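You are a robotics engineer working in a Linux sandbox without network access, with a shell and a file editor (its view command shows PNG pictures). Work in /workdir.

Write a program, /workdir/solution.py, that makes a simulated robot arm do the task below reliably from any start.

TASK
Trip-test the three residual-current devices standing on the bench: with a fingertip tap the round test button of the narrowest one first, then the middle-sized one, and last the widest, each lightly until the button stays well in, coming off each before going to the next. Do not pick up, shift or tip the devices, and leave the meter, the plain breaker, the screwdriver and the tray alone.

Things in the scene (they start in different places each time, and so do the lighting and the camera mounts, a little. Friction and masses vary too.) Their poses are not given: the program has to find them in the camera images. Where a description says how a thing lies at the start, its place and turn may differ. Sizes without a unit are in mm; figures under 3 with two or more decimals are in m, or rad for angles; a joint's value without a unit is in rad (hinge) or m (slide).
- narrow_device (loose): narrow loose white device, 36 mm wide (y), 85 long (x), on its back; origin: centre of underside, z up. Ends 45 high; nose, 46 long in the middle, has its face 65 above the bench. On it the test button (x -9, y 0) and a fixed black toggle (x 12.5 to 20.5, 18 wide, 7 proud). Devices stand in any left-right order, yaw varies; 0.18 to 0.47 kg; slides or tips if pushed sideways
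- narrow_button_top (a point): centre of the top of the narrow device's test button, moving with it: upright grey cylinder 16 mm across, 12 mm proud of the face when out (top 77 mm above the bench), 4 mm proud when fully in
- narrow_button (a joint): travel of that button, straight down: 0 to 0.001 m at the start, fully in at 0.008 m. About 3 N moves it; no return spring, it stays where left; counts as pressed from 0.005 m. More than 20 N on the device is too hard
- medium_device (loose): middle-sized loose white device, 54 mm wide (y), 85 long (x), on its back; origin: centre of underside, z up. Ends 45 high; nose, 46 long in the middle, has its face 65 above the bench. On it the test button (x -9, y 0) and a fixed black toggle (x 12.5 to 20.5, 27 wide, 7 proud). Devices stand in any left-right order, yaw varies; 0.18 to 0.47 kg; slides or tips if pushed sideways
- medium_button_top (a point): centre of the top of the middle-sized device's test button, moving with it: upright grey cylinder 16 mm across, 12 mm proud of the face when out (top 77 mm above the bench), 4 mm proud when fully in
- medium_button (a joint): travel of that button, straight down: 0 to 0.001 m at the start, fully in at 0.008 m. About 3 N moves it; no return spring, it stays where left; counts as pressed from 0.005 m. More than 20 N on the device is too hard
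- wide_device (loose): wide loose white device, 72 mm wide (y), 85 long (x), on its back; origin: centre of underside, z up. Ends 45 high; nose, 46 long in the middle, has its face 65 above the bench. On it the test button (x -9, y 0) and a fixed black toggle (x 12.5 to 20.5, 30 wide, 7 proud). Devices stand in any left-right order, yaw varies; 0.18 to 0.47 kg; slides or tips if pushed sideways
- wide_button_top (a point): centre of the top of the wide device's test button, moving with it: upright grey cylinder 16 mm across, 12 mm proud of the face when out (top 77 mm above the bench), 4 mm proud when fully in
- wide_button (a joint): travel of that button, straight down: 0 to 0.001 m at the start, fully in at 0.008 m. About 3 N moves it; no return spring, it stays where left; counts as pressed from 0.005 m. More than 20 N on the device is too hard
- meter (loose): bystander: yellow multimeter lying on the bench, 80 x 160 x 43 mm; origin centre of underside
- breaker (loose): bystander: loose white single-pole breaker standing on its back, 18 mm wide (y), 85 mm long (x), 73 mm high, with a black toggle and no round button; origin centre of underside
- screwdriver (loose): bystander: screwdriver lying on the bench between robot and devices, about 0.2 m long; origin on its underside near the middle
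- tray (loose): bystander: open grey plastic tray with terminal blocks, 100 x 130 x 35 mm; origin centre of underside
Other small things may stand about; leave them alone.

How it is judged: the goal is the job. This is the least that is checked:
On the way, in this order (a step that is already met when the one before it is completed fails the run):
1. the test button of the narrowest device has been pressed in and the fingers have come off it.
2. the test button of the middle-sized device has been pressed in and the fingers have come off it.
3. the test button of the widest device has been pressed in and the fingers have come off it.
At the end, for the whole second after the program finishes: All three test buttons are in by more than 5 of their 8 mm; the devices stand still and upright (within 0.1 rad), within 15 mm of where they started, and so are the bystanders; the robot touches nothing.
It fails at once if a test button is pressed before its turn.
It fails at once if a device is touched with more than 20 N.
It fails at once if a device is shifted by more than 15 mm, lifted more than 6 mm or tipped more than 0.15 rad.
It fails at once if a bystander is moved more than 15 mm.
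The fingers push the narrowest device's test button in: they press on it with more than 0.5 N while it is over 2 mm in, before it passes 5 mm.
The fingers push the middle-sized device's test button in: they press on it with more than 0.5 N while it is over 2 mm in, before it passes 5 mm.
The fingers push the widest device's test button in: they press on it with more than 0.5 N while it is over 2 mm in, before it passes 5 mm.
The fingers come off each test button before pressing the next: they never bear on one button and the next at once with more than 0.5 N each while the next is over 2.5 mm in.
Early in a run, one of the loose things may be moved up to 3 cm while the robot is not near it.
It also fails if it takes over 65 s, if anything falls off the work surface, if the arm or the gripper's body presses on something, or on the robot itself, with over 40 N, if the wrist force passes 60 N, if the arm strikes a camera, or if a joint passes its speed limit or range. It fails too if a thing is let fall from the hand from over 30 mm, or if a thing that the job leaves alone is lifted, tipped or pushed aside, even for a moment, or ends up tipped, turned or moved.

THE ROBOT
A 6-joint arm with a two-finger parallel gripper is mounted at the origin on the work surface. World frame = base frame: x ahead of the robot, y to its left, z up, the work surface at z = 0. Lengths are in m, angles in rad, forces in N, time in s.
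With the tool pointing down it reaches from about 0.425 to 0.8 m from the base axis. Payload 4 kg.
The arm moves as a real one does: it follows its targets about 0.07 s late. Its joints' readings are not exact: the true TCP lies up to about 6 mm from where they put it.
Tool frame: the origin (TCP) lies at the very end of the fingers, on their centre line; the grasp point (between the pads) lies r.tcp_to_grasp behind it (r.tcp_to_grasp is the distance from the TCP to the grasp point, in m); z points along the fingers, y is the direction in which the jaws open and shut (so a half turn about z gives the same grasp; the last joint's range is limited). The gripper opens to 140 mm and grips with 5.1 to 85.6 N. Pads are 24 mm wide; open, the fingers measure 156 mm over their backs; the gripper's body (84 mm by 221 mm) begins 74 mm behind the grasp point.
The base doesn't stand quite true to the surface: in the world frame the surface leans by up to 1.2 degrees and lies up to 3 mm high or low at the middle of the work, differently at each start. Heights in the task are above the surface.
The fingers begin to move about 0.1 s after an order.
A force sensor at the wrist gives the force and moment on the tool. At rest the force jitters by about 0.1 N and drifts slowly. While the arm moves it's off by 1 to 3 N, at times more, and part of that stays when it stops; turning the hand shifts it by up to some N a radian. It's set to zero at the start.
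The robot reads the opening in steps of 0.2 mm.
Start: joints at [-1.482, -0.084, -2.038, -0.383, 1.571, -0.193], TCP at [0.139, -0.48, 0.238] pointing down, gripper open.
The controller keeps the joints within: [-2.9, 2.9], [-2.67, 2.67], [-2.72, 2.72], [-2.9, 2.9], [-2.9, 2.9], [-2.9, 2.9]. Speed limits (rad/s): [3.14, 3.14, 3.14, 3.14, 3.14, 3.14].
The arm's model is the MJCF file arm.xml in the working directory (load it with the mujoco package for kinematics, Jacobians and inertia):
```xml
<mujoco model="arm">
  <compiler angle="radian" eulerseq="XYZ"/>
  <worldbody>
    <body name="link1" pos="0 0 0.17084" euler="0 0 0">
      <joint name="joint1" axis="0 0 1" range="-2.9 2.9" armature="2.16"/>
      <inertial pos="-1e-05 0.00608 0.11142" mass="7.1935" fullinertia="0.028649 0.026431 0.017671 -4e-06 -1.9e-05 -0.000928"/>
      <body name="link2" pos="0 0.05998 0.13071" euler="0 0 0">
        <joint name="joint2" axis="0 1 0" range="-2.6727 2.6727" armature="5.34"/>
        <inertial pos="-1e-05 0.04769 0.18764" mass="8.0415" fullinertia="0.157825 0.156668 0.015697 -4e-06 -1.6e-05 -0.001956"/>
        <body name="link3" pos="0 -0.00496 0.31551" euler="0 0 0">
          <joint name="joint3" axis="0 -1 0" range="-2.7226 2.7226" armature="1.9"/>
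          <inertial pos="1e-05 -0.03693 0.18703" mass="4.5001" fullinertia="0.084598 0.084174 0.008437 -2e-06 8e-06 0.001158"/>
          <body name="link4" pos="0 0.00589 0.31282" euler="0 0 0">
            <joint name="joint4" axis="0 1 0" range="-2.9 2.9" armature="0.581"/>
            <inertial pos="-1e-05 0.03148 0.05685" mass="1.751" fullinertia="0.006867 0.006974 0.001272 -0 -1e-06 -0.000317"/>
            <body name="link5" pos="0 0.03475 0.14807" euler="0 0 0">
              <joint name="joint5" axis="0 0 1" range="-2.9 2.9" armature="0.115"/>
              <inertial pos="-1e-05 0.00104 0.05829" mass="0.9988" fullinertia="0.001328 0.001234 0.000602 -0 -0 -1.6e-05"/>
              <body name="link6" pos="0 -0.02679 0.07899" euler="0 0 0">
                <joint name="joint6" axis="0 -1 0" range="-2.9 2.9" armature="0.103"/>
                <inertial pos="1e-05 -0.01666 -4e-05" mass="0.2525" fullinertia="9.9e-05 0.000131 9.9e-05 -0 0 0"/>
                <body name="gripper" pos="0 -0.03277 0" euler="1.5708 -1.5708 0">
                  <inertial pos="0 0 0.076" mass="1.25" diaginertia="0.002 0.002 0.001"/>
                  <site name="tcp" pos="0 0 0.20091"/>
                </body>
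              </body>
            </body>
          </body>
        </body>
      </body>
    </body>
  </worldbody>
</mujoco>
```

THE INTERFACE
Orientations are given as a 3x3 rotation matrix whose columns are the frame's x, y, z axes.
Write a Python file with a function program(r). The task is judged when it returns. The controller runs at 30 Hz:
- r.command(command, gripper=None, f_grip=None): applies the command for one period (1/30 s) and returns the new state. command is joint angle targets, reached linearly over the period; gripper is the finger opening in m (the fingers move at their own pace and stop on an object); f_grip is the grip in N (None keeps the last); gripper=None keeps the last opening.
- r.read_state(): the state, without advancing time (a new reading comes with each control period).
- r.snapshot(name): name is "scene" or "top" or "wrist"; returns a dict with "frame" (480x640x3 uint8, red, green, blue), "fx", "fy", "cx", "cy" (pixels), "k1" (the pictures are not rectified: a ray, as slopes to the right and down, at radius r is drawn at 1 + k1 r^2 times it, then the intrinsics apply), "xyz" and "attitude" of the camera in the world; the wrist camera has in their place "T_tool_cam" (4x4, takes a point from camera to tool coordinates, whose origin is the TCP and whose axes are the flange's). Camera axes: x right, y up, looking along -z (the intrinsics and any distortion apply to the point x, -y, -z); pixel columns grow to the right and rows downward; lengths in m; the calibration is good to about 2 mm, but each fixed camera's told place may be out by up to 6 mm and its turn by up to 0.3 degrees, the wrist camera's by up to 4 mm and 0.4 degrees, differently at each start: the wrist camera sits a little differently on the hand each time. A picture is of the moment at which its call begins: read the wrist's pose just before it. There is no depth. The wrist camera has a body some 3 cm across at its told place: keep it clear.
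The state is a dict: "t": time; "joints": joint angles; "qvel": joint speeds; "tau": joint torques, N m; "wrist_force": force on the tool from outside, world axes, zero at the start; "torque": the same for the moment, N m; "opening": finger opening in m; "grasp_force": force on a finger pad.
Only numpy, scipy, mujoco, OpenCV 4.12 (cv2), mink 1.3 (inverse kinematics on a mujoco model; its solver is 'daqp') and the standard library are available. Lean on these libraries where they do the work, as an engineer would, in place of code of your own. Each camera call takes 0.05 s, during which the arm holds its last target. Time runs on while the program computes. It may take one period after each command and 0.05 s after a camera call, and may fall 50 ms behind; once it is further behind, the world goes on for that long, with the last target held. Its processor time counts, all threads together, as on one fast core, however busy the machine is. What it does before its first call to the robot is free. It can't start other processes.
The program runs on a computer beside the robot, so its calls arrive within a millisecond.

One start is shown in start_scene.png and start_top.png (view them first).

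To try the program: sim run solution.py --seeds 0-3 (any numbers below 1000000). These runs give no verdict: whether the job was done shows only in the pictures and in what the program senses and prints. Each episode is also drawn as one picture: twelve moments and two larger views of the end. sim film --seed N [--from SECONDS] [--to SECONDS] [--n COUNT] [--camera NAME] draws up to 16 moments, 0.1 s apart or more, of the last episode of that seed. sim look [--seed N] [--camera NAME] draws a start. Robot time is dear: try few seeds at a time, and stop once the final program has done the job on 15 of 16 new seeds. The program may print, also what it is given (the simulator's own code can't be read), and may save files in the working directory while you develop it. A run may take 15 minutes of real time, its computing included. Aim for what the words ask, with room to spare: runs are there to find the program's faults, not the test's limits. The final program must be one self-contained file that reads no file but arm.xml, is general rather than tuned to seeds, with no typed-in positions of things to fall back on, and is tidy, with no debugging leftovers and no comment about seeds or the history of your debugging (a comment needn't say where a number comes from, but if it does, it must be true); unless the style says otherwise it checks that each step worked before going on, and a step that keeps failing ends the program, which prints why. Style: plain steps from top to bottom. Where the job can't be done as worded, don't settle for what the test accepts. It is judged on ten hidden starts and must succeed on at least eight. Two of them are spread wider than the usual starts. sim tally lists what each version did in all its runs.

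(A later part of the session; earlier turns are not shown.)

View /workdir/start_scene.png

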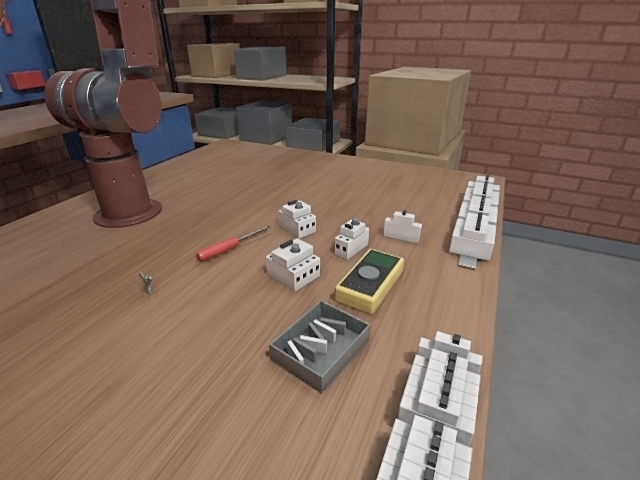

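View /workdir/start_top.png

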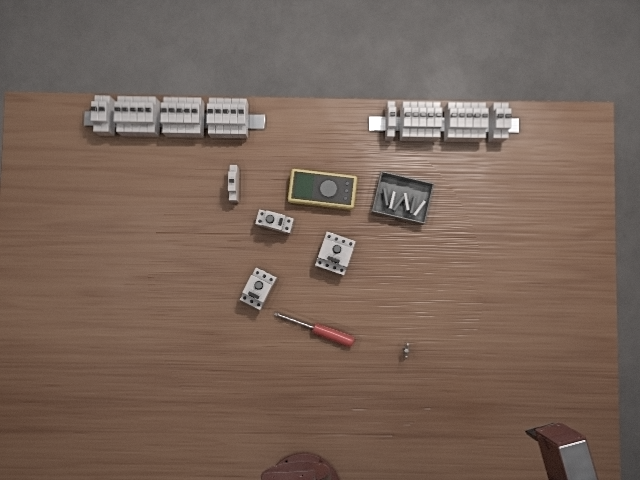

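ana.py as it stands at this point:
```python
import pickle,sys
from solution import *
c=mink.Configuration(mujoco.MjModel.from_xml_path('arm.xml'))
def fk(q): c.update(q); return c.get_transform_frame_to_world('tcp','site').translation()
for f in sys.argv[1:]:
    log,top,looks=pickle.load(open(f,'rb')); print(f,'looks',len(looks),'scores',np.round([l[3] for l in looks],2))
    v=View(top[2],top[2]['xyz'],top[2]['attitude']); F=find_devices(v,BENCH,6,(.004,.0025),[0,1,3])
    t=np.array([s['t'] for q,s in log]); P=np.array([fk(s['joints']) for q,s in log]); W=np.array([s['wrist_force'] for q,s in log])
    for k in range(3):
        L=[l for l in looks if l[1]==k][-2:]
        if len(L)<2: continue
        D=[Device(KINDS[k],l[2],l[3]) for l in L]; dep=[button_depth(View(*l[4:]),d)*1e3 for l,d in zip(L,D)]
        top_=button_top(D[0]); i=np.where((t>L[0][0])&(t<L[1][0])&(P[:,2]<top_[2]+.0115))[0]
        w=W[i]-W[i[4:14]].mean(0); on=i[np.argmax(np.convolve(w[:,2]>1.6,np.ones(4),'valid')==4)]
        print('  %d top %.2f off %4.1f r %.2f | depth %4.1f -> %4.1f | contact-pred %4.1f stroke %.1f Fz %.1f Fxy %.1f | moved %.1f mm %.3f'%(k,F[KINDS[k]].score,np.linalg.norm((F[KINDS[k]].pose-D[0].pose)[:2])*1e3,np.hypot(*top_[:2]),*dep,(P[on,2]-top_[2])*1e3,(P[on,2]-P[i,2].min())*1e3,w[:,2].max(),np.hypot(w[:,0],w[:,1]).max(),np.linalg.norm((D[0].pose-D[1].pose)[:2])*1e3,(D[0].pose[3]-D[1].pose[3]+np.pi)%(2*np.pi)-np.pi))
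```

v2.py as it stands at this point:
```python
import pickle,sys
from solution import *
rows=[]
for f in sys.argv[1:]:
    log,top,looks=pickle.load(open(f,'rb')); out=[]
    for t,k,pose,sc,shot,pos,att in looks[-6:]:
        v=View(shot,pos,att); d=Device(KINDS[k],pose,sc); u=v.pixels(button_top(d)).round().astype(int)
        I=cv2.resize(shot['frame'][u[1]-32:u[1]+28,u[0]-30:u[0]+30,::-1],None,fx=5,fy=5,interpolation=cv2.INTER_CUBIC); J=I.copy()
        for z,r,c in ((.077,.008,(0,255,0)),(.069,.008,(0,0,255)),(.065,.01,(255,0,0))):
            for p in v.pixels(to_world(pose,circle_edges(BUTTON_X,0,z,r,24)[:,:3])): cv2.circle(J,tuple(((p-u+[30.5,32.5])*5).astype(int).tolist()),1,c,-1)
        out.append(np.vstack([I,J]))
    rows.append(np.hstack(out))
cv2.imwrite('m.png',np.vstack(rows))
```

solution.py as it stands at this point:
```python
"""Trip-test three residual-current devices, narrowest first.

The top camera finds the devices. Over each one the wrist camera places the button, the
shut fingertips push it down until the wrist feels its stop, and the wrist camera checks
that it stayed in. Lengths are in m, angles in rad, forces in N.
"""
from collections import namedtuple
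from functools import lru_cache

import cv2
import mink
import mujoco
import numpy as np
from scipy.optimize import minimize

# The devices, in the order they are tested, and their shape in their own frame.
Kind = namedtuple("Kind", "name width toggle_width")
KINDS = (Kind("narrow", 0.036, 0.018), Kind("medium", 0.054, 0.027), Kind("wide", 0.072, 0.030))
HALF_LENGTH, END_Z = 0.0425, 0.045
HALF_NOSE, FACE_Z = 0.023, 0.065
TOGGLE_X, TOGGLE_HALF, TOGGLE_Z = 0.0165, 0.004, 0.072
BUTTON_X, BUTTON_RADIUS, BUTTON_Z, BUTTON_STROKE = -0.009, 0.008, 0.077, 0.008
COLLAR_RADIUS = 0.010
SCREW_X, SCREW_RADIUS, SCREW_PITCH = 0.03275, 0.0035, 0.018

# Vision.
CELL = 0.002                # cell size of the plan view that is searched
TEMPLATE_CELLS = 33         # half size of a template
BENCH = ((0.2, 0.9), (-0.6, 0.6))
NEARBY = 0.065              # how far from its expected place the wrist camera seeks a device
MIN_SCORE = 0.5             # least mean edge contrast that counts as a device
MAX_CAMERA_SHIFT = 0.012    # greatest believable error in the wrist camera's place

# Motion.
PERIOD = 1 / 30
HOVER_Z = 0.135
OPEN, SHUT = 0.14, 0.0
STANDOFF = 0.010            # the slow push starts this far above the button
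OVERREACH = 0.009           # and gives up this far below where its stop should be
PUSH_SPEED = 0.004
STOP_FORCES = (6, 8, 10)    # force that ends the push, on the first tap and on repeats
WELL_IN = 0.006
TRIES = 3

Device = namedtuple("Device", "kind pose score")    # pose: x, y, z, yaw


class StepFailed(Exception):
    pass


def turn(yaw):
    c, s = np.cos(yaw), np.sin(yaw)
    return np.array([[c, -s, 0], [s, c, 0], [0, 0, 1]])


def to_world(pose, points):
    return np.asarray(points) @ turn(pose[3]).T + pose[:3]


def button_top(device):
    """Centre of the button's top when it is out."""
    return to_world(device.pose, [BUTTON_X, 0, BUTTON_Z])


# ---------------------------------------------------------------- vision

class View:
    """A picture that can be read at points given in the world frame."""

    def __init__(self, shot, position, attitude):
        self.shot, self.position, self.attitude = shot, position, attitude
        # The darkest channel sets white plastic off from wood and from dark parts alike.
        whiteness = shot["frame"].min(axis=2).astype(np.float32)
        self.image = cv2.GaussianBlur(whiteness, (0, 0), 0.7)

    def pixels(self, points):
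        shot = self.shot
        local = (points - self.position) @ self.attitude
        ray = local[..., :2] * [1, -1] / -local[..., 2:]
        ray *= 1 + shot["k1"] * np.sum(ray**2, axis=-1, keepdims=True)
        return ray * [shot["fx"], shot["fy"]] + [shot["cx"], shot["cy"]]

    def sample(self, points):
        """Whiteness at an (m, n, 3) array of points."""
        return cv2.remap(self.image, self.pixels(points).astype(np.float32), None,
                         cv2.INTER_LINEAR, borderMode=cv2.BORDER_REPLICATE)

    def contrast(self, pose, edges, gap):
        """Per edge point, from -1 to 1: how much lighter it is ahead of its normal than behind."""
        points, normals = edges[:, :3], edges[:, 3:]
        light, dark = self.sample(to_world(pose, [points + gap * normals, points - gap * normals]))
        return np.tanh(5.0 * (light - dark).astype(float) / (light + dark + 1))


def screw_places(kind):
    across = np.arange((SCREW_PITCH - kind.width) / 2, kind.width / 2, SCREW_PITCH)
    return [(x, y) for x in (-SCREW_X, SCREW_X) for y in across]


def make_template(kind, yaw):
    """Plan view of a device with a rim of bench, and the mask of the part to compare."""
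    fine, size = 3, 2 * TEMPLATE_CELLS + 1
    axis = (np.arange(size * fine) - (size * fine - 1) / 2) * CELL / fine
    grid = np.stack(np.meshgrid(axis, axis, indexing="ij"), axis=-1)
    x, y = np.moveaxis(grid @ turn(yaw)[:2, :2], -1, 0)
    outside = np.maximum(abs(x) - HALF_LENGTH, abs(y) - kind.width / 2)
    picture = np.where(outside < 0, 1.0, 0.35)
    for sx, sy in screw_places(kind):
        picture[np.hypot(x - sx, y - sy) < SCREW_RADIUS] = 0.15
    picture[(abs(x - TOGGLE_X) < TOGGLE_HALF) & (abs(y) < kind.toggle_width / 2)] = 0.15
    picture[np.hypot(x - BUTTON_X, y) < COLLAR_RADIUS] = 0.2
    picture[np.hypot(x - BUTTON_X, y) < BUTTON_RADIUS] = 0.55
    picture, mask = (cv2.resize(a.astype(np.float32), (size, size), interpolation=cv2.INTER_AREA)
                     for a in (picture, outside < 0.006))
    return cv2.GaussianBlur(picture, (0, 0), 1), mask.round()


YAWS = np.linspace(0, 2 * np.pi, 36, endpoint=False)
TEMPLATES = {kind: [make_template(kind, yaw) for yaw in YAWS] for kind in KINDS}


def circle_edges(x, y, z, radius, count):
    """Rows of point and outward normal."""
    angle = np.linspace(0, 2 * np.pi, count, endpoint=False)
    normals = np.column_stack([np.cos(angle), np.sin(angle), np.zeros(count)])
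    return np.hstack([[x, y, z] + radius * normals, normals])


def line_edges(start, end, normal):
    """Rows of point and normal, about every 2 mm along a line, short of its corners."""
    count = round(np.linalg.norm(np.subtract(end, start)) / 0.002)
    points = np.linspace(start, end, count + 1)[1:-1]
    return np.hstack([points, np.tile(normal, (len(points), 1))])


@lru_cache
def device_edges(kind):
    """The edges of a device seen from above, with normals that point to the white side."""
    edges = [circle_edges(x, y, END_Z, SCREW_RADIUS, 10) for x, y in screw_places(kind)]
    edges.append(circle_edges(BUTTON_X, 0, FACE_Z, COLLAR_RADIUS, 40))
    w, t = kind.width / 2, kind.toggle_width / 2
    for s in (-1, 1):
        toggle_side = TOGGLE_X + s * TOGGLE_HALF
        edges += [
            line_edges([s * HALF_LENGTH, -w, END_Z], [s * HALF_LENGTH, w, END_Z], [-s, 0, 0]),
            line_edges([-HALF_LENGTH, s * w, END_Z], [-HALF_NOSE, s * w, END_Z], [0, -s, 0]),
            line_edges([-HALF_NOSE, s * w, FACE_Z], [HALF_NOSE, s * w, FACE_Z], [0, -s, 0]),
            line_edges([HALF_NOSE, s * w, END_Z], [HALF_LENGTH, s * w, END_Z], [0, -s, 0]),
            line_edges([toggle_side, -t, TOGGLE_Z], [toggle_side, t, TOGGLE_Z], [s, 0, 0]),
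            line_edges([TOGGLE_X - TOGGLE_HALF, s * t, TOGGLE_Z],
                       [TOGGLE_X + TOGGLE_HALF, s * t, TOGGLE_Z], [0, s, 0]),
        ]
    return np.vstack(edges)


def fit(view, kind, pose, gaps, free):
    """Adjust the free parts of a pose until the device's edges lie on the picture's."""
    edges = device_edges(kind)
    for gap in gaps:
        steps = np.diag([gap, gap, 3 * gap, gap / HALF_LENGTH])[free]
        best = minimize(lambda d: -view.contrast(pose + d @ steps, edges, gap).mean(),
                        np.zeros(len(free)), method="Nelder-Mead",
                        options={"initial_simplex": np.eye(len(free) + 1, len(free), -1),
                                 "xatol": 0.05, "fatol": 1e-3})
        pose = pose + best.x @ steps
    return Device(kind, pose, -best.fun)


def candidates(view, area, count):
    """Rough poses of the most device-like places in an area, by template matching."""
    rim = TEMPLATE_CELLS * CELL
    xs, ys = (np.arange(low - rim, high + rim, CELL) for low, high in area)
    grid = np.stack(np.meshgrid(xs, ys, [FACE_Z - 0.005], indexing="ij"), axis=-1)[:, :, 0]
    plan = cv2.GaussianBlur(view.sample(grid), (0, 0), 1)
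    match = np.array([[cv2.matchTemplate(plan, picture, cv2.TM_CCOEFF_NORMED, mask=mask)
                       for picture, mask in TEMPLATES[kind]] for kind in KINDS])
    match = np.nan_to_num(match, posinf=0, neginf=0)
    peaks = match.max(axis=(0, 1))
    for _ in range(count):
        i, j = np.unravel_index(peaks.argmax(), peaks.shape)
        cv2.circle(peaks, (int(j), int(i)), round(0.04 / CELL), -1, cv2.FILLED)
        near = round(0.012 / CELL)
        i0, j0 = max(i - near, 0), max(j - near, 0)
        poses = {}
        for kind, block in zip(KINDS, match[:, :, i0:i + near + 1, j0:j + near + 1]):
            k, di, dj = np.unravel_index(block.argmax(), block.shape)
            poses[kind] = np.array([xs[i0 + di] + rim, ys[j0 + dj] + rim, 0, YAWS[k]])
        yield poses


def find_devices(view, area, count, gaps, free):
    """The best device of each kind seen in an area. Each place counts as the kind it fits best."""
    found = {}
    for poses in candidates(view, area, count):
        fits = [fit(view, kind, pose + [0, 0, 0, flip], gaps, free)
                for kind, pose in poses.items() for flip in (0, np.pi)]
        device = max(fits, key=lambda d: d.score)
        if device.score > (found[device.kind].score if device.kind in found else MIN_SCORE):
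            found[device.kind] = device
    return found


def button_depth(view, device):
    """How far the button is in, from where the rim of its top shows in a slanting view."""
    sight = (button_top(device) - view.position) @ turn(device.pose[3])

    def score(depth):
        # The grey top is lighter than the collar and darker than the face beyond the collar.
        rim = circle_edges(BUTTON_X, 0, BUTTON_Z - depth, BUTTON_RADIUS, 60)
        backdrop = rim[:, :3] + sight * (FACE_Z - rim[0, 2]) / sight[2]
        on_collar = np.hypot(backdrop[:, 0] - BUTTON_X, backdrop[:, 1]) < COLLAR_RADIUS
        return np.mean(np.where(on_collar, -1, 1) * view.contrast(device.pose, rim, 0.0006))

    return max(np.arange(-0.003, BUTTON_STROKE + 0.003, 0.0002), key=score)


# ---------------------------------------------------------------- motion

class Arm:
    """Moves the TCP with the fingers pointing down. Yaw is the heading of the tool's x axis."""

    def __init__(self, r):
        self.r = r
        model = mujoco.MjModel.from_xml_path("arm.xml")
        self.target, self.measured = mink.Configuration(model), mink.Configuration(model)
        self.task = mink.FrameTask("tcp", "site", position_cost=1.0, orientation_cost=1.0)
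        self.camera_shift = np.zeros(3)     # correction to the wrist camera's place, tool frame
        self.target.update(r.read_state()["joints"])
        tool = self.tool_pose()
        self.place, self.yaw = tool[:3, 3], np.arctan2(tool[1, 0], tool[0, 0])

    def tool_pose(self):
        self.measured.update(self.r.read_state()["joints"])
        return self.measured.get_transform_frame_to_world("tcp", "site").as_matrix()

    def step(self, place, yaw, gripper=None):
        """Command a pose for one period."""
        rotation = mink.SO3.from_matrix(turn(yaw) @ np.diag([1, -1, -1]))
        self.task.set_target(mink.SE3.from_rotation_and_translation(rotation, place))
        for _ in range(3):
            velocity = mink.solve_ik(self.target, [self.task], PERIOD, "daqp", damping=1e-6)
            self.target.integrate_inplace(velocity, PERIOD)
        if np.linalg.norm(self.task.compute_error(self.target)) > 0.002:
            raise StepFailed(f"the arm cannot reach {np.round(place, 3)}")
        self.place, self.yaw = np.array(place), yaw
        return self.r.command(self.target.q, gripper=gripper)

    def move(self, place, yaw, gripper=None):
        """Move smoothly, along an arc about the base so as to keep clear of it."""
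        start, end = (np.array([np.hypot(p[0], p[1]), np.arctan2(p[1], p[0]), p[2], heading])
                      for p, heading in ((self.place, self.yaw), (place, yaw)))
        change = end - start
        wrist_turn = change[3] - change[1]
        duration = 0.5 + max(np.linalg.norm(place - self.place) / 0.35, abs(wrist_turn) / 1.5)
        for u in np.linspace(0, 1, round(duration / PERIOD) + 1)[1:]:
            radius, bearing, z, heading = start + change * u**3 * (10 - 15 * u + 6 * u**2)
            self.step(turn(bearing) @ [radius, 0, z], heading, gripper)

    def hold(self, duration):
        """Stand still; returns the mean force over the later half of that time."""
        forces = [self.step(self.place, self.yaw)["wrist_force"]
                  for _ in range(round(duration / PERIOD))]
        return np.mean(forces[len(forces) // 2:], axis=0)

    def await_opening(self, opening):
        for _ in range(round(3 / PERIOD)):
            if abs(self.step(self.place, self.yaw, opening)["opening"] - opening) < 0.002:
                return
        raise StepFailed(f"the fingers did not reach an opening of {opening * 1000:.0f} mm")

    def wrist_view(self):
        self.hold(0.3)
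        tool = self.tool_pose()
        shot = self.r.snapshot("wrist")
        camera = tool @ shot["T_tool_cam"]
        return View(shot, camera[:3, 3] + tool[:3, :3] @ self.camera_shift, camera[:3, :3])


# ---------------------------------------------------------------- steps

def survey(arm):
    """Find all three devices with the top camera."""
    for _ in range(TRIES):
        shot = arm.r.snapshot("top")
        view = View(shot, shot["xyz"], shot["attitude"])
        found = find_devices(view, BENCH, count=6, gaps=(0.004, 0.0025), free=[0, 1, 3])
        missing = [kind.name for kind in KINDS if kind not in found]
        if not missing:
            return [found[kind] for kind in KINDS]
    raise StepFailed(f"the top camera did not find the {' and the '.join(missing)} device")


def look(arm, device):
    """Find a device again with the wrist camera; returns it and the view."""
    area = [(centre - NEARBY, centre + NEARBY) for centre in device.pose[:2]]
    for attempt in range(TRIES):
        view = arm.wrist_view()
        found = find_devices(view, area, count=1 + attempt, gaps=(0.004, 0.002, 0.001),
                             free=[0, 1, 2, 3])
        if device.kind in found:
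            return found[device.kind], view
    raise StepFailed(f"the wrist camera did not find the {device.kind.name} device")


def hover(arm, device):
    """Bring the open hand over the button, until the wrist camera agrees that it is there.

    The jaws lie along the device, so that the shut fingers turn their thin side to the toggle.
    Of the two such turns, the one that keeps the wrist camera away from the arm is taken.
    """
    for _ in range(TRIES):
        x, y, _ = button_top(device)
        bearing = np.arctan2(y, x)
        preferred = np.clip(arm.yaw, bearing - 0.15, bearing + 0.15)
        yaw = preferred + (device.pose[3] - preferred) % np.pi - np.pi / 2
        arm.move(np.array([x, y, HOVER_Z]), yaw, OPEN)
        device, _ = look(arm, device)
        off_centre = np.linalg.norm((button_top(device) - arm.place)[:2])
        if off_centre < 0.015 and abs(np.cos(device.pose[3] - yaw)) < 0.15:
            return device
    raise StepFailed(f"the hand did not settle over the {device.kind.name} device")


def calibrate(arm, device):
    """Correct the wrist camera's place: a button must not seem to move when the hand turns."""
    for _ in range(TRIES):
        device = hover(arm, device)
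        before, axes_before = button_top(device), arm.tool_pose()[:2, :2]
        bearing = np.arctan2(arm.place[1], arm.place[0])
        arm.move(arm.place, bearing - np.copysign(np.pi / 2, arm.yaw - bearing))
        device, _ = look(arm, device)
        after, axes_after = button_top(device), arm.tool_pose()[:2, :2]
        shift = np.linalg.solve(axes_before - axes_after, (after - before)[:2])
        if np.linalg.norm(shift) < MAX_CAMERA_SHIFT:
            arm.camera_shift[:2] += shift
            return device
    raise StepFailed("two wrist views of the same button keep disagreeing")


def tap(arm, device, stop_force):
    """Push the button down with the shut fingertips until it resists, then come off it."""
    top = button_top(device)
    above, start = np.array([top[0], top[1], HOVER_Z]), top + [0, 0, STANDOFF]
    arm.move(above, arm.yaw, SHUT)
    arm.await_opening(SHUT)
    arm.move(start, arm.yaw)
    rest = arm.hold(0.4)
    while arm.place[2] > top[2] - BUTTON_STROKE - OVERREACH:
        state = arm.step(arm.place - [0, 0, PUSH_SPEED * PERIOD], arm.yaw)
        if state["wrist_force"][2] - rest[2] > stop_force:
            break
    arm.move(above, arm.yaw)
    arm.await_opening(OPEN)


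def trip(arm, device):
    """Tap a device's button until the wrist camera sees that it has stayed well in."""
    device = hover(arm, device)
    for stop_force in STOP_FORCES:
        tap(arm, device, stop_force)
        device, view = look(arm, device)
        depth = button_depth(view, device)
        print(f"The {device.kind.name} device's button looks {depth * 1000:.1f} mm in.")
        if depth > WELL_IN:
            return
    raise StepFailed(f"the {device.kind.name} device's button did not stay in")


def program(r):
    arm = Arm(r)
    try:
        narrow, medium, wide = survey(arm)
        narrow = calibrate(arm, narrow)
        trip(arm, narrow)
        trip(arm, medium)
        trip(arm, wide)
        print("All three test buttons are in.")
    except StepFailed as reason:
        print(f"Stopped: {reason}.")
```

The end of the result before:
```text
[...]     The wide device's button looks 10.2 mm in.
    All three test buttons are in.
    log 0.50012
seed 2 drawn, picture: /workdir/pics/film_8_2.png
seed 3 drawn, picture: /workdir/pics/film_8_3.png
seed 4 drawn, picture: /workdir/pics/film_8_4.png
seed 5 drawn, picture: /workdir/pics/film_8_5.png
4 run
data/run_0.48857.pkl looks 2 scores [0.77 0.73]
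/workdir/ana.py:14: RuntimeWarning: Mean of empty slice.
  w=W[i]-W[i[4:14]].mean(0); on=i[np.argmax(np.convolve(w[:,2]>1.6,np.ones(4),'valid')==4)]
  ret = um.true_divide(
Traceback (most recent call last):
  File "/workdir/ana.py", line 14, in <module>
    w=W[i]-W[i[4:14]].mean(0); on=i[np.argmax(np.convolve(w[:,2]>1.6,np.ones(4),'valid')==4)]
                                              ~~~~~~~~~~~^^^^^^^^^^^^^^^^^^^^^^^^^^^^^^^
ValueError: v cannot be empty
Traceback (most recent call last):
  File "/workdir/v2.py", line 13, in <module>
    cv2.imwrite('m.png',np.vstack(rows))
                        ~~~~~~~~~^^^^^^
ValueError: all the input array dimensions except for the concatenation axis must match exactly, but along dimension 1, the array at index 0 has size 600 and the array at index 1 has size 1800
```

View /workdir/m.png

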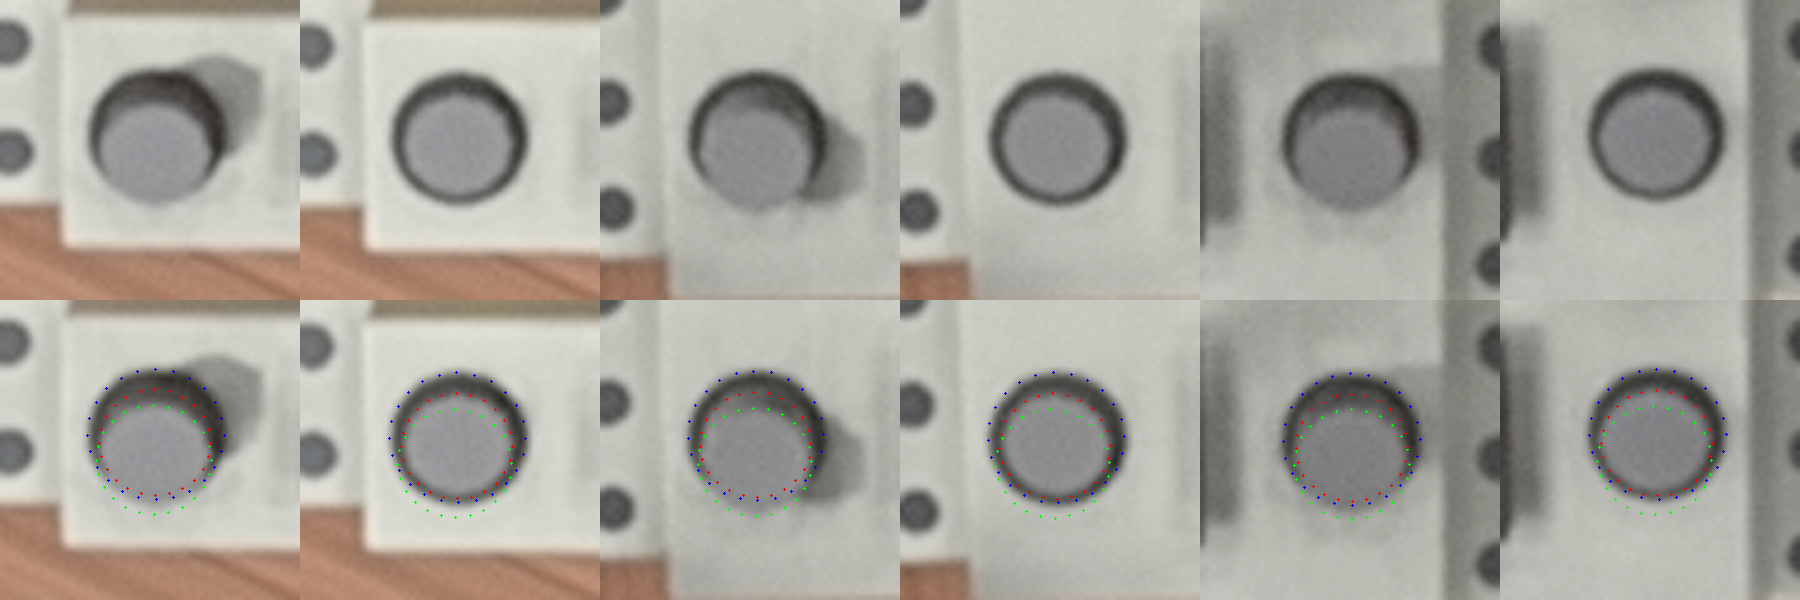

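```bash
cd /workdir; mv data/run_0.48857.pkl old/; python3 ana.py data/run_*; python3 v2.py data/run_*; python3 - <<'E'
import pickle
from solution import *
log,top,looks=pickle.load(open('old/run_0.48857.pkl','rb'))
for l in looks: print(l[:4])
v=View(top[2],top[2]['xyz'],top[2]['attitude']); print(find_devices(v,BENCH,6,(.004,.0025),[0,1,3]))
print(log[-1][1]['joints'])
cv2.imwrite('m1.png',np.hstack([l[4]['frame'][...,::-1] for l in looks]))
E
```

View /workdir/pics/film_8_2.png

View /workdir/m.png

View /workdir/m1.png

```text
data/run_0.49374.pkl looks 8 scores [0.71 0.84 0.73 0.79 0.78 0.82 0.73 0.78]
  0 top 0.91 off  9.2 r 0.59 | depth  7.6 ->  9.4 | contact-pred -3.6 stroke 7.6 Fz 7.3 Fxy 2.5 | moved 0.5 mm 0.006
  1 top 0.88 off  9.9 r 0.55 | depth  9.8 -> 10.2 | contact-pred -4.7 stroke 7.5 Fz 9.6 Fxy 3.5 | moved 0.4 mm 0.001
  2 top 0.89 off  7.9 r 0.60 | depth  7.0 ->  9.4 | contact-pred -3.3 stroke 7.2 Fz 9.2 Fxy 3.2 | moved 0.7 mm 0.004
data/run_0.50012.pkl looks 8 scores [0.84 0.85 0.83 0.84 0.82 0.84 0.87 0.89]
  0 top 0.90 off  3.6 r 0.45 | depth  3.6 ->  9.8 | contact-pred -0.8 stroke 7.1 Fz 8.1 Fxy 2.1 | moved 0.4 mm 0.000
  1 top 0.89 off  5.6 r 0.62 | depth  3.0 ->  9.8 | contact-pred -0.4 stroke 7.2 Fz 8.4 Fxy 3.0 | moved 0.8 mm 0.001
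  2 top 0.93 off  4.7 r 0.52 | depth  1.6 -> 10.2 | contact-pred -0.6 stroke 7.3 Fz 9.6 Fxy 3.0 | moved 0.4 mm -0.006
data/run_0.52935.pkl looks 8 scores [0.78 0.68 0.78 0.81 0.81 0.81 0.79 0.8 ]
  0 top 0.90 off  8.0 r 0.56 | depth  3.4 ->  9.8 | contact-pred  1.0 stroke 7.3 Fz 10.1 Fxy 4.0 | moved 0.6 mm 0.004
  1 top 0.92 off  7.0 r 0.57 | depth  3.0 -> 10.8 | contact-pred  1.6 stroke 7.1 Fz 8.7 Fxy 4.4 | moved 0.2 mm 0.004
  2 top 0.92 off  5.8 r 0.66 | depth 10.0 -> 10.8 | contact-pred  2.0 stroke 7.7 Fz 8.7 Fxy 3.4 | moved 0.9 mm -0.003
(8.9083, 0, array([ 5.82277165e-01, -1.87617678e-01,  9.06769897e-05,  1.85285619e+00]), np.float64(0.7686586099877891))
(11.5917, 0, array([ 5.84683948e-01, -1.82724273e-01,  3.77317554e-04,  1.85707616e+00]), np.float64(0.7251260785116285))
{Kind(name='wide', width=0.072, toggle_width=0.03): Device(kind=Kind(name='wide', width=0.072, toggle_width=0.03), pose=array([0.37915629, 0.26149791, 0.        , 5.92535736]), score=np.float64(0.919147092549429)), Kind(name='medium', width=0.054, toggle_width=0.027): Device(kind=Kind(name='medium', width=0.054, toggle_width=0.027), pose=array([0.56737929, 0.0628159 , 0.        , 4.98848595]), score=np.float64(0.9289759348189013)), Kind(name='narrow', width=0.036, toggle_width=0.018): Device(kind=Kind(name='narrow', width=0.036, toggle_width=0.018), pose=array([ 0.5825873 , -0.18617678,  0.        ,  8.12545785]), score=np.float64(0.8933170409764861))}
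[-0.47052832  0.44357056 -1.78423543 -0.65701714  1.57076451 -0.75681292]
```

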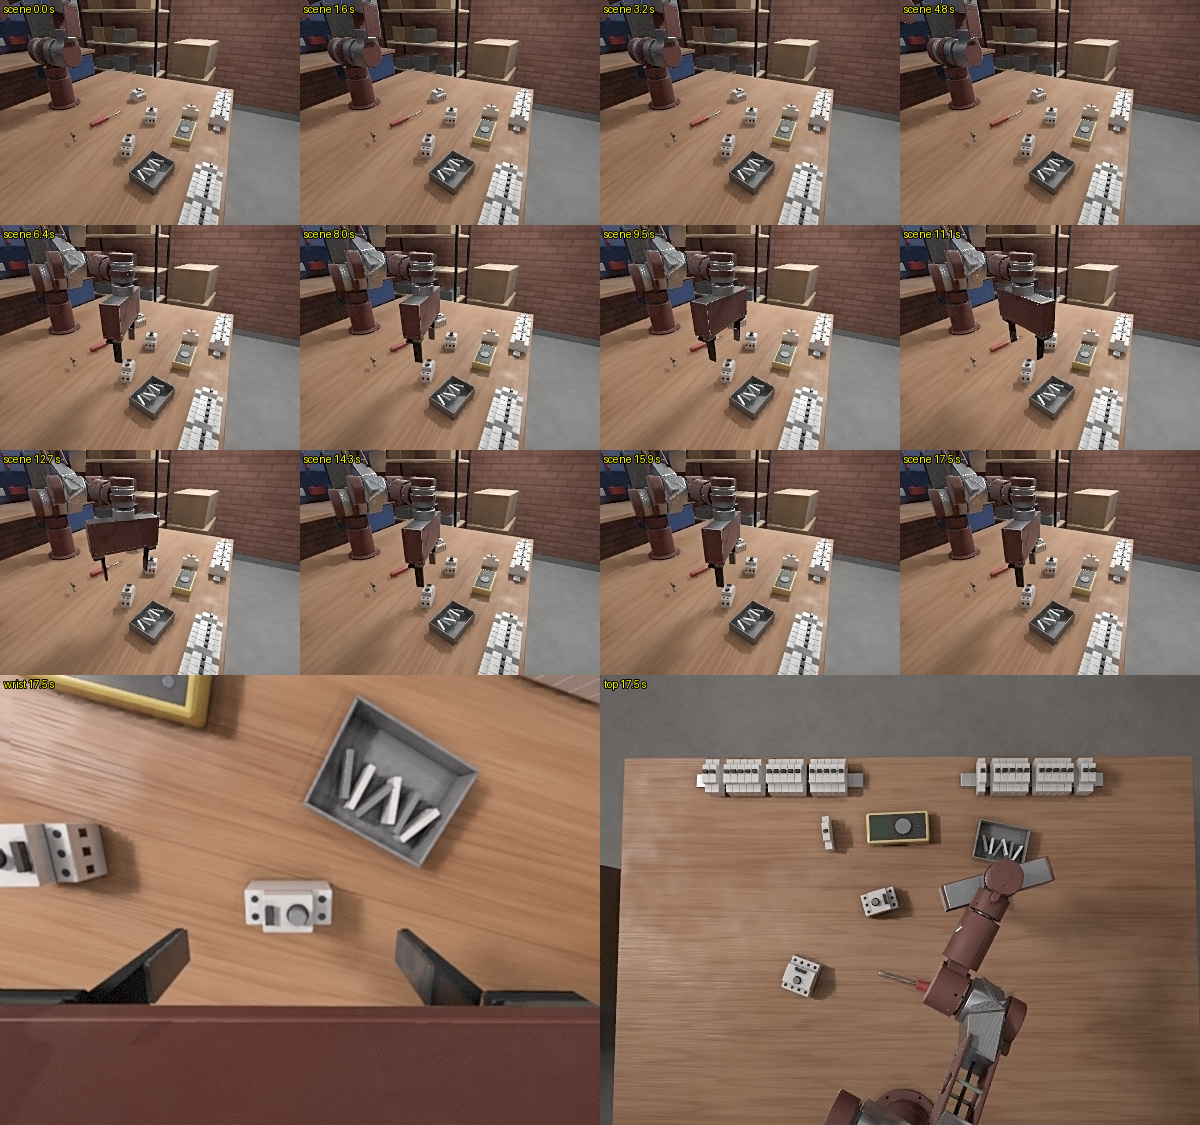

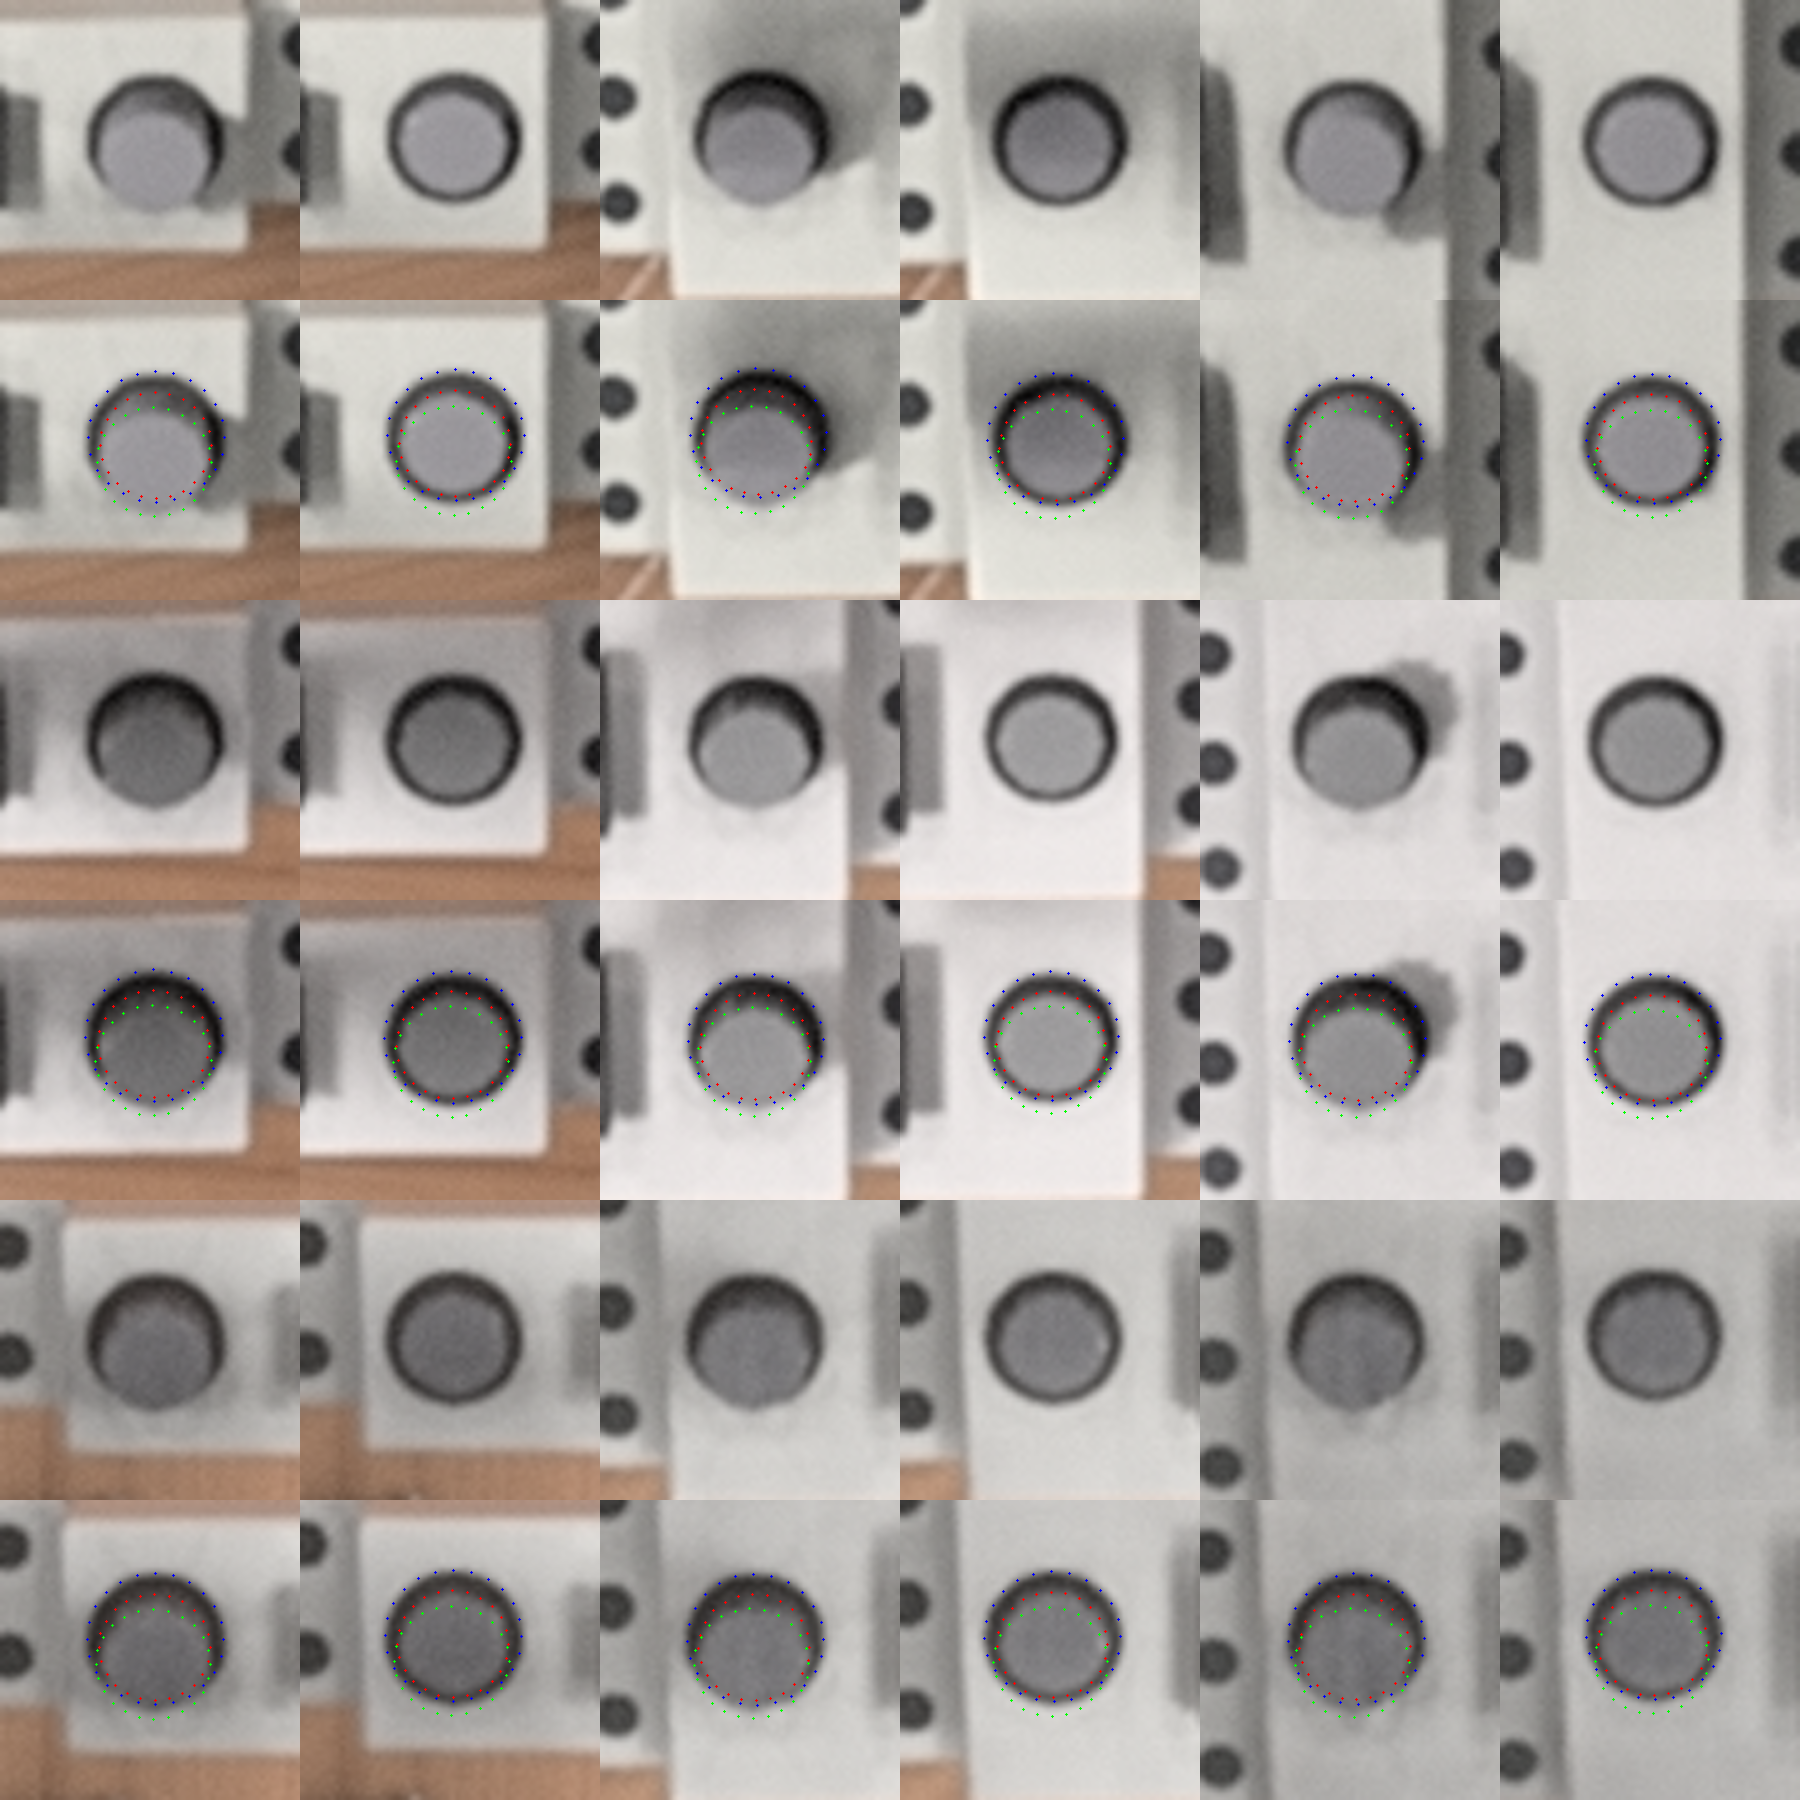

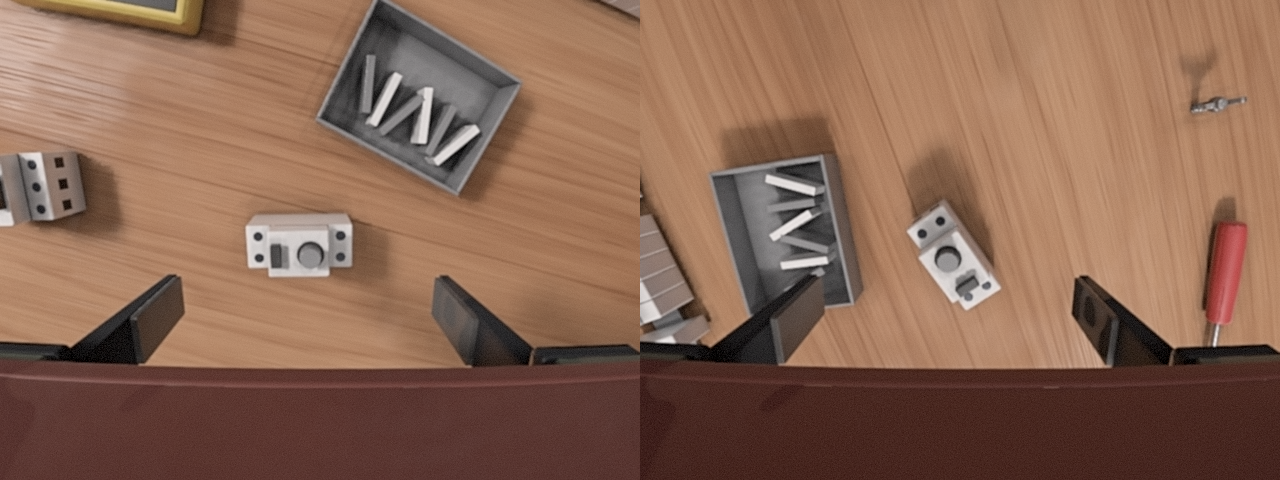

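```bash
cd /workdir; cp solution.py old/v1.py; python3 - <<'E'
import re
s=open('solution.py').read()
def rep(name,new):
    global s
    a=s.index('def '+name+'('); m=re.search(r'\n\n\n',s[a:]); b=a+m.start() if m else len(s)
    s=s[:a]+new.strip('\n')+(s[b:] if m else '\n')
a=s.index('def screw_places'); b=s.index('def circle_edges'); s=s[:a]+s[b:]
s=s.replace('''    edges = [circle_edges(x, y, END_Z, SCREW_RADIUS, 10) for x, y in screw_places(kind)]
    edges.append(circle_edges(BUTTON_X, 0, FACE_Z, COLLAR_RADIUS, 40))
    w, t = kind.width / 2, kind.toggle_width / 2
''','''    w, t = kind.width / 2, kind.toggle_width / 2
    edges = [circle_edges(x, y, END_Z, SCREW_RADIUS, 10)
             for x in (-SCREW_X, SCREW_X) for y in np.arange(SCREW_PITCH / 2 - w, w, SCREW_PITCH)]
    edges.append(circle_edges(BUTTON_X, 0, FACE_Z, COLLAR_RADIUS, 40))
''')
rep('candidates','''
def edge_template(kind, yaw):
    """A device's edge normals in plan: x and y channels for its ends, then for its nose."""
    edges = device_edges(kind)
    points, normals = edges[:, :3] @ turn(yaw).T, edges[:, 3:] @ turn(yaw).T
    i, j = np.round(points[:, :2].T / CELL).astype(int) + TEMPLATE_CELLS
    on_nose = (points[:, 2] > (END_Z + FACE_Z) / 2).astype(int)
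    size = 2 * TEMPLATE_CELLS + 1
    template = np.zeros((size, size, 2, 2), np.float32)
    np.add.at(template, (i, j, on_nose), normals[:, :2] / len(edges))
    return template.reshape(size, size, 4)


def edge_plan(view, xs, ys, z):
    """The picture laid on a level plane, as gradients that saturate at unit length."""
    grid = np.stack(np.meshgrid(xs, ys, [z], indexing="ij"), axis=-1)[:, :, 0]
    plan = np.log(cv2.GaussianBlur(view.sample(grid), (0, 0), 0.8) + 5)
    gradient = np.dstack(np.gradient(plan))
    return gradient / np.hypot(np.linalg.norm(gradient, axis=2, keepdims=True), 0.1)


def candidates(view, area, count):
    """For the most device-like places in an area, the best rough pose of each kind."""
    rim = TEMPLATE_CELLS * CELL
    xs, ys = (np.arange(low - rim, high + rim, CELL) for low, high in area)
    plan = np.dstack([edge_plan(view, xs, ys, z) for z in (END_Z, FACE_Z)]).astype(np.float32)
    match = np.array([[cv2.matchTemplate(plan, edge_template(kind, yaw), cv2.TM_CCORR)
                       for yaw in YAWS] for kind in KINDS])
    peaks = match.max(axis=(0, 1))
    near, apart = round(0.012 / CELL), round(0.04 / CELL)
    for _ in range(count):
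        i, j = np.unravel_index(peaks.argmax(), peaks.shape)
        cv2.circle(peaks, (int(j), int(i)), apart, -1, cv2.FILLED)
        i0, j0 = max(i - near, 0), max(j - near, 0)
        poses = {}
        for kind, block in zip(KINDS, match[:, :, i0:i + near + 1, j0:j + near + 1]):
            k, di, dj = np.unravel_index(block.argmax(), block.shape)
            poses[kind] = np.array([xs[i0 + di] + rim, ys[j0 + dj] + rim, 0, YAWS[k]])
        yield poses
''')
rep('button_depth','''
def collar_shade(view, device):
    """Brightness of the collar behind the button, as a share of that of the button's top.

    Seen aslant, a button that is out hides that part of its dark collar; one well in shows it.
    """
    sight = (button_top(device) - view.position) @ turn(device.pose[3])
    angles = np.arctan2(sight[1], sight[0]) + np.linspace(-0.4, 0.4, 9)
    outward = np.column_stack([np.cos(angles), np.sin(angles), np.zeros_like(angles)])
    radii = np.linspace(BUTTON_RADIUS / 2, COLLAR_RADIUS + 0.002, 33)
    points = [BUTTON_X, 0, FACE_Z] + radii[:, None, None] * outward
    profile = view.sample(to_world(device.pose, points)).mean(axis=1)
    return profile[radii > BUTTON_RADIUS].min() / profile[radii < BUTTON_RADIUS].mean()
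''')
s=s.replace("TEMPLATE_CELLS = 33         # half size of a template\n","TEMPLATE_CELLS = 28         # half size of a template\nYAWS = np.linspace(0, 2 * np.pi, 48, endpoint=False)\n")
open('solution.py','w').write(s)
E
cat > t2.py <<'E'
import pickle,glob,time
from solution import *
np.set_printoptions(precision=3,suppress=True,linewidth=170)
files=glob.glob('data/run_*')+glob.glob('old/run_*')
for f in files:
    log,top,looks=pickle.load(open(f,'rb'))[:3]; print(f)
    v=View(top[2],top[2]['xyz'],top[2]['attitude']); t=time.process_time(); o=[]
    for poses in candidates(v,BENCH,5):
        F=[fit(v,k,p+[0,0,0,fl],(.004,.0025),[0,1,3]) for k,p in poses.items() for fl in (0,np.pi)]
        o.append((int(np.argmax([d.score for d in F])),*np.sort([d.score for d in F])[::-1][:2].round(2).tolist()))
    print('  top',o,time.process_time()-t)
    for t,k,pose,sc,shot,pos,att in looks:
        v=View(shot,pos,att); t=time.process_time()
        poses=next(candidates(v,[(a-NEARBY,a+NEARBY) for a in pose[:2]],1))
        F=[fit(v,kk,p+[0,0,0,fl],(.004,.002,.001),[0,1,2,3]) for kk,p in poses.items() for fl in (0,np.pi)]
        d=max(F,key=lambda d:d.score)
        w=lambda e:np.r_[e[:3]*1e3,(e[3]+np.pi)%(2*np.pi)-np.pi]
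        print('  ',k,np.array([d.score for d in F]).round(2),'seed err',w(poses[KINDS[k]]-pose).round(2),'diff',w(d.pose-pose).round(2),'shade %.2f'%collar_shade(v,d),'%.2fs'%(time.process_time()-t))
E
python3 t2.py
```

```text
data/run_0.52935.pkl
  top [(2, 0.92, 0.73), (0, 0.9, 0.76), (4, 0.92, 0.7), (0, 0.38, 0.28), (0, 0.37, 0.25)] 6.0381547289999995
   0 [0.78 0.58 0.35 0.21 0.39 0.23] seed err [-1.    1.   -5.17 -0.03] diff [-0.02 -0.01 -0.04 -0.  ] shade 0.91 0.48s
   0 [0.68 0.51 0.27 0.19 0.35 0.24] seed err [-1.   -1.   -4.1  -0.03] diff [ 0.03  0.07  0.31 -0.  ] shade 0.99 0.47s
   0 [0.78 0.59 0.36 0.21 0.38 0.24] seed err [-1.    1.   -4.62 -0.03] diff [ 0.01  0.04 -0.03 -0.  ] shade 0.96 0.47s
   0 [0.81 0.58 0.37 0.2  0.4  0.24] seed err [-1.    1.   -4.18 -0.03] diff [-0.02  0.   -0.03  0.  ] shade 0.79 0.46s
   1 [0.47 0.4  0.81 0.57 0.49 0.43] seed err [-1.    1.   -3.09  0.01] diff [ 0.06 -0.01  0.11  0.  ] shade 0.99 0.47s
   1 [0.46 0.4  0.81 0.57 0.48 0.43] seed err [-1.    1.   -2.67  0.02] diff [ 0.03 -0.06  0.19  0.  ] shade 0.81 0.47s
   2 [0.5  0.29 0.53 0.45 0.8  0.59] seed err [-1.    1.   -1.83  0.04] diff [-0.06 -0.01 -0.2  -0.  ] shade 0.99 0.48s
   2 [0.52 0.29 0.53 0.45 0.8  0.57] seed err [-1.    1.   -1.33  0.04] diff [ 0.    0.   -0.02 -0.  ] shade 0.84 0.48s
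data/run_0.50012.pkl
  top [(0, 0.9, 0.78), (4, 0.93, 0.7), (2, 0.89, 0.72), (0, 0.45, 0.29), (0, 0.39, 0.31)] 5.721956748000002
   0 [0.84 0.66 0.32 0.25 0.41 0.28] seed err [-1.    1.   -5.39 -0.01] diff [-0.05  0.02 -0.2  -0.  ] shade 1.04 0.48s
   0 [0.85 0.66 0.41 0.34 0.37 0.24] seed err [ 1.   -1.   -5.91  0.  ] diff [ 0.01 -0.04 -0.18  0.  ] shade 0.96 0.48s
   0 [0.83 0.63 0.33 0.24 0.42 0.27] seed err [-1.    1.   -4.82 -0.01] diff [-0.05  0.01 -0.09  0.  ] shade 1.02 0.47s
   0 [0.84 0.63 0.34 0.24 0.43 0.27] seed err [-1.    1.   -5.02 -0.01] diff [-0.    0.01 -0.1  -0.  ] shade 0.77 0.47s
   1 [0.49 0.46 0.82 0.64 0.45 0.44] seed err [1.   1.   2.12 0.04] diff [-0.04  0.02 -0.19 -0.  ] shade 1.00 0.48s
   1 [0.41 0.23 0.84 0.63 0.47 0.44] seed err [1.   1.   2.19 0.04] diff [-0.07 -0.01 -0.2   0.  ] shade 0.77 0.48s
   2 [0.52 0.32 0.59 0.5  0.87 0.67] seed err [-1.    1.   -1.61  0.02] diff [ 0.   -0.   -0.02  0.  ] shade 0.98 0.48s
   2 [0.54 0.31 0.58 0.49 0.89 0.66] seed err [-1.    1.   -1.13  0.01] diff [-0.01 -0.01 -0.02 -0.  ] shade 0.78 0.49s
data/run_0.49374.pkl
  top [(0, 0.91, 0.79), (2, 0.88, 0.66), (4, 0.89, 0.71), (2, 0.36, 0.34), (2, 0.37, 0.36)] 6.021306068000001
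   0 [0.71 0.61 0.32 0.21 0.34 0.27] seed err [-1.    1.   -3.63  0.01] diff [-0.01 -0.    0.06 -0.  ] shade 0.98 0.49s
   0 [0.84 0.69 0.43 0.36 0.35 0.23] seed err [ 1.   -1.   -4.67  0.02] diff [-0.02 -0.02 -0.08 -0.  ] shade 0.99 0.51s
   0 [0.73 0.61 0.32 0.21 0.34 0.25] seed err [-1.    1.   -3.65  0.01] diff [-0.08  0.04 -0.12 -0.  ] shade 0.99 0.51s
   0 [0.79 0.6  0.36 0.21 0.38 0.25] seed err [-1.    1.   -3.82  0.02] diff [ 0.09 -0.03  0.24  0.  ] shade 0.70 0.51s
   1 [0.51 0.41 0.78 0.58 0.49 0.41] seed err [-1.    1.   -3.91 -0.03] diff [-0.01  0.02 -0.12 -0.  ] shade 1.05 0.49s
   1 [0.5  0.43 0.82 0.61 0.49 0.44] seed err [-1.    1.   -3.49 -0.03] diff [-0.03  0.02 -0.09  0.  ] shade 0.76 0.49s
   2 [0.44 0.35 0.54 0.54 0.73 0.63] seed err [-1.    1.   -0.57  0.02] diff [ 0.1  -0.05  0.39 -0.  ] shade 0.99 0.51s
   2 [0.51 0.33 0.57 0.53 0.78 0.61] seed err [-1.    1.   -0.23  0.03] diff [ 0.02 -0.05  0.1   0.  ] shade 0.71 0.51s
old/run_0.51917.pkl
  top [(2, 0.89, 0.68), (4, 0.87, 0.67), (0, 0.86, 0.7), (0, 0.41, 0.3), (0, 0.4, 0.25)] 5.881001848000004
   0 [0.77 0.59 0.31 0.18 0.34 0.21] seed err [-1.   -1.   -3.35  0.04] diff [-0.01  0.   -0.01 -0.  ] shade 1.00 0.49s
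   0 [0.74 0.53 0.31 0.15 0.37 0.21] seed err [ 1.    1.   -3.71  0.05] diff [ 0.02  0.01 -0.03  0.  ] shade 0.99 0.50s
   0 [0.76 0.58 0.32 0.18 0.34 0.2 ] seed err [-1.   -1.   -4.06  0.04] diff [-0.01 -0.04 -0.03 -0.  ] shade 0.99 0.49s
   0 [0.79 0.57 0.34 0.17 0.36 0.2 ] seed err [-1.   -1.   -3.29  0.04] diff [ 0.03  0.01  0.15 -0.  ] shade 0.78 0.51s
   1 [0.45 0.37 0.75 0.58 0.49 0.42] seed err [ 1.   -1.   -3.54  0.02] diff [-0.03  0.    0.08 -0.  ] shade 0.99 0.52s
   1 [0.45 0.38 0.8  0.57 0.5  0.44] seed err [ 1.   -1.   -3.72  0.02] diff [ 0.02 -0.07 -0.23 -0.  ] shade 0.72 0.50s
   2 [0.47 0.31 0.51 0.46 0.78 0.61] seed err [-1.   -1.   -4.24  0.01] diff [ 0.  0. -0. -0.] shade 0.98 0.50s
   2 [0.49 0.3  0.53 0.48 0.79 0.61] seed err [-1.   -1.   -3.9   0.01] diff [ 0.01 -0.02  0.05 -0.  ] shade 0.81 0.50s
old/run_0.48857.pkl
  top [(2, 0.93, 0.68), (0, 0.89, 0.77), (4, 0.92, 0.7), (0, 0.42, 0.32), (0, 0.4, 0.37)] 5.904414149000004
   0 [0.77 0.61 0.33 0.25 0.37 0.26] seed err [ 1.   -1.   -0.09 -0.02] diff [ 0.01 -0.03 -0.01 -0.  ] shade 0.99 0.48s
   0 [0.73 0.64 0.3  0.23 0.29 0.23] seed err [ 1.    1.   -0.38 -0.02] diff [ 0.01 -0.07  0.08  0.  ] shade 0.99 0.47s
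```

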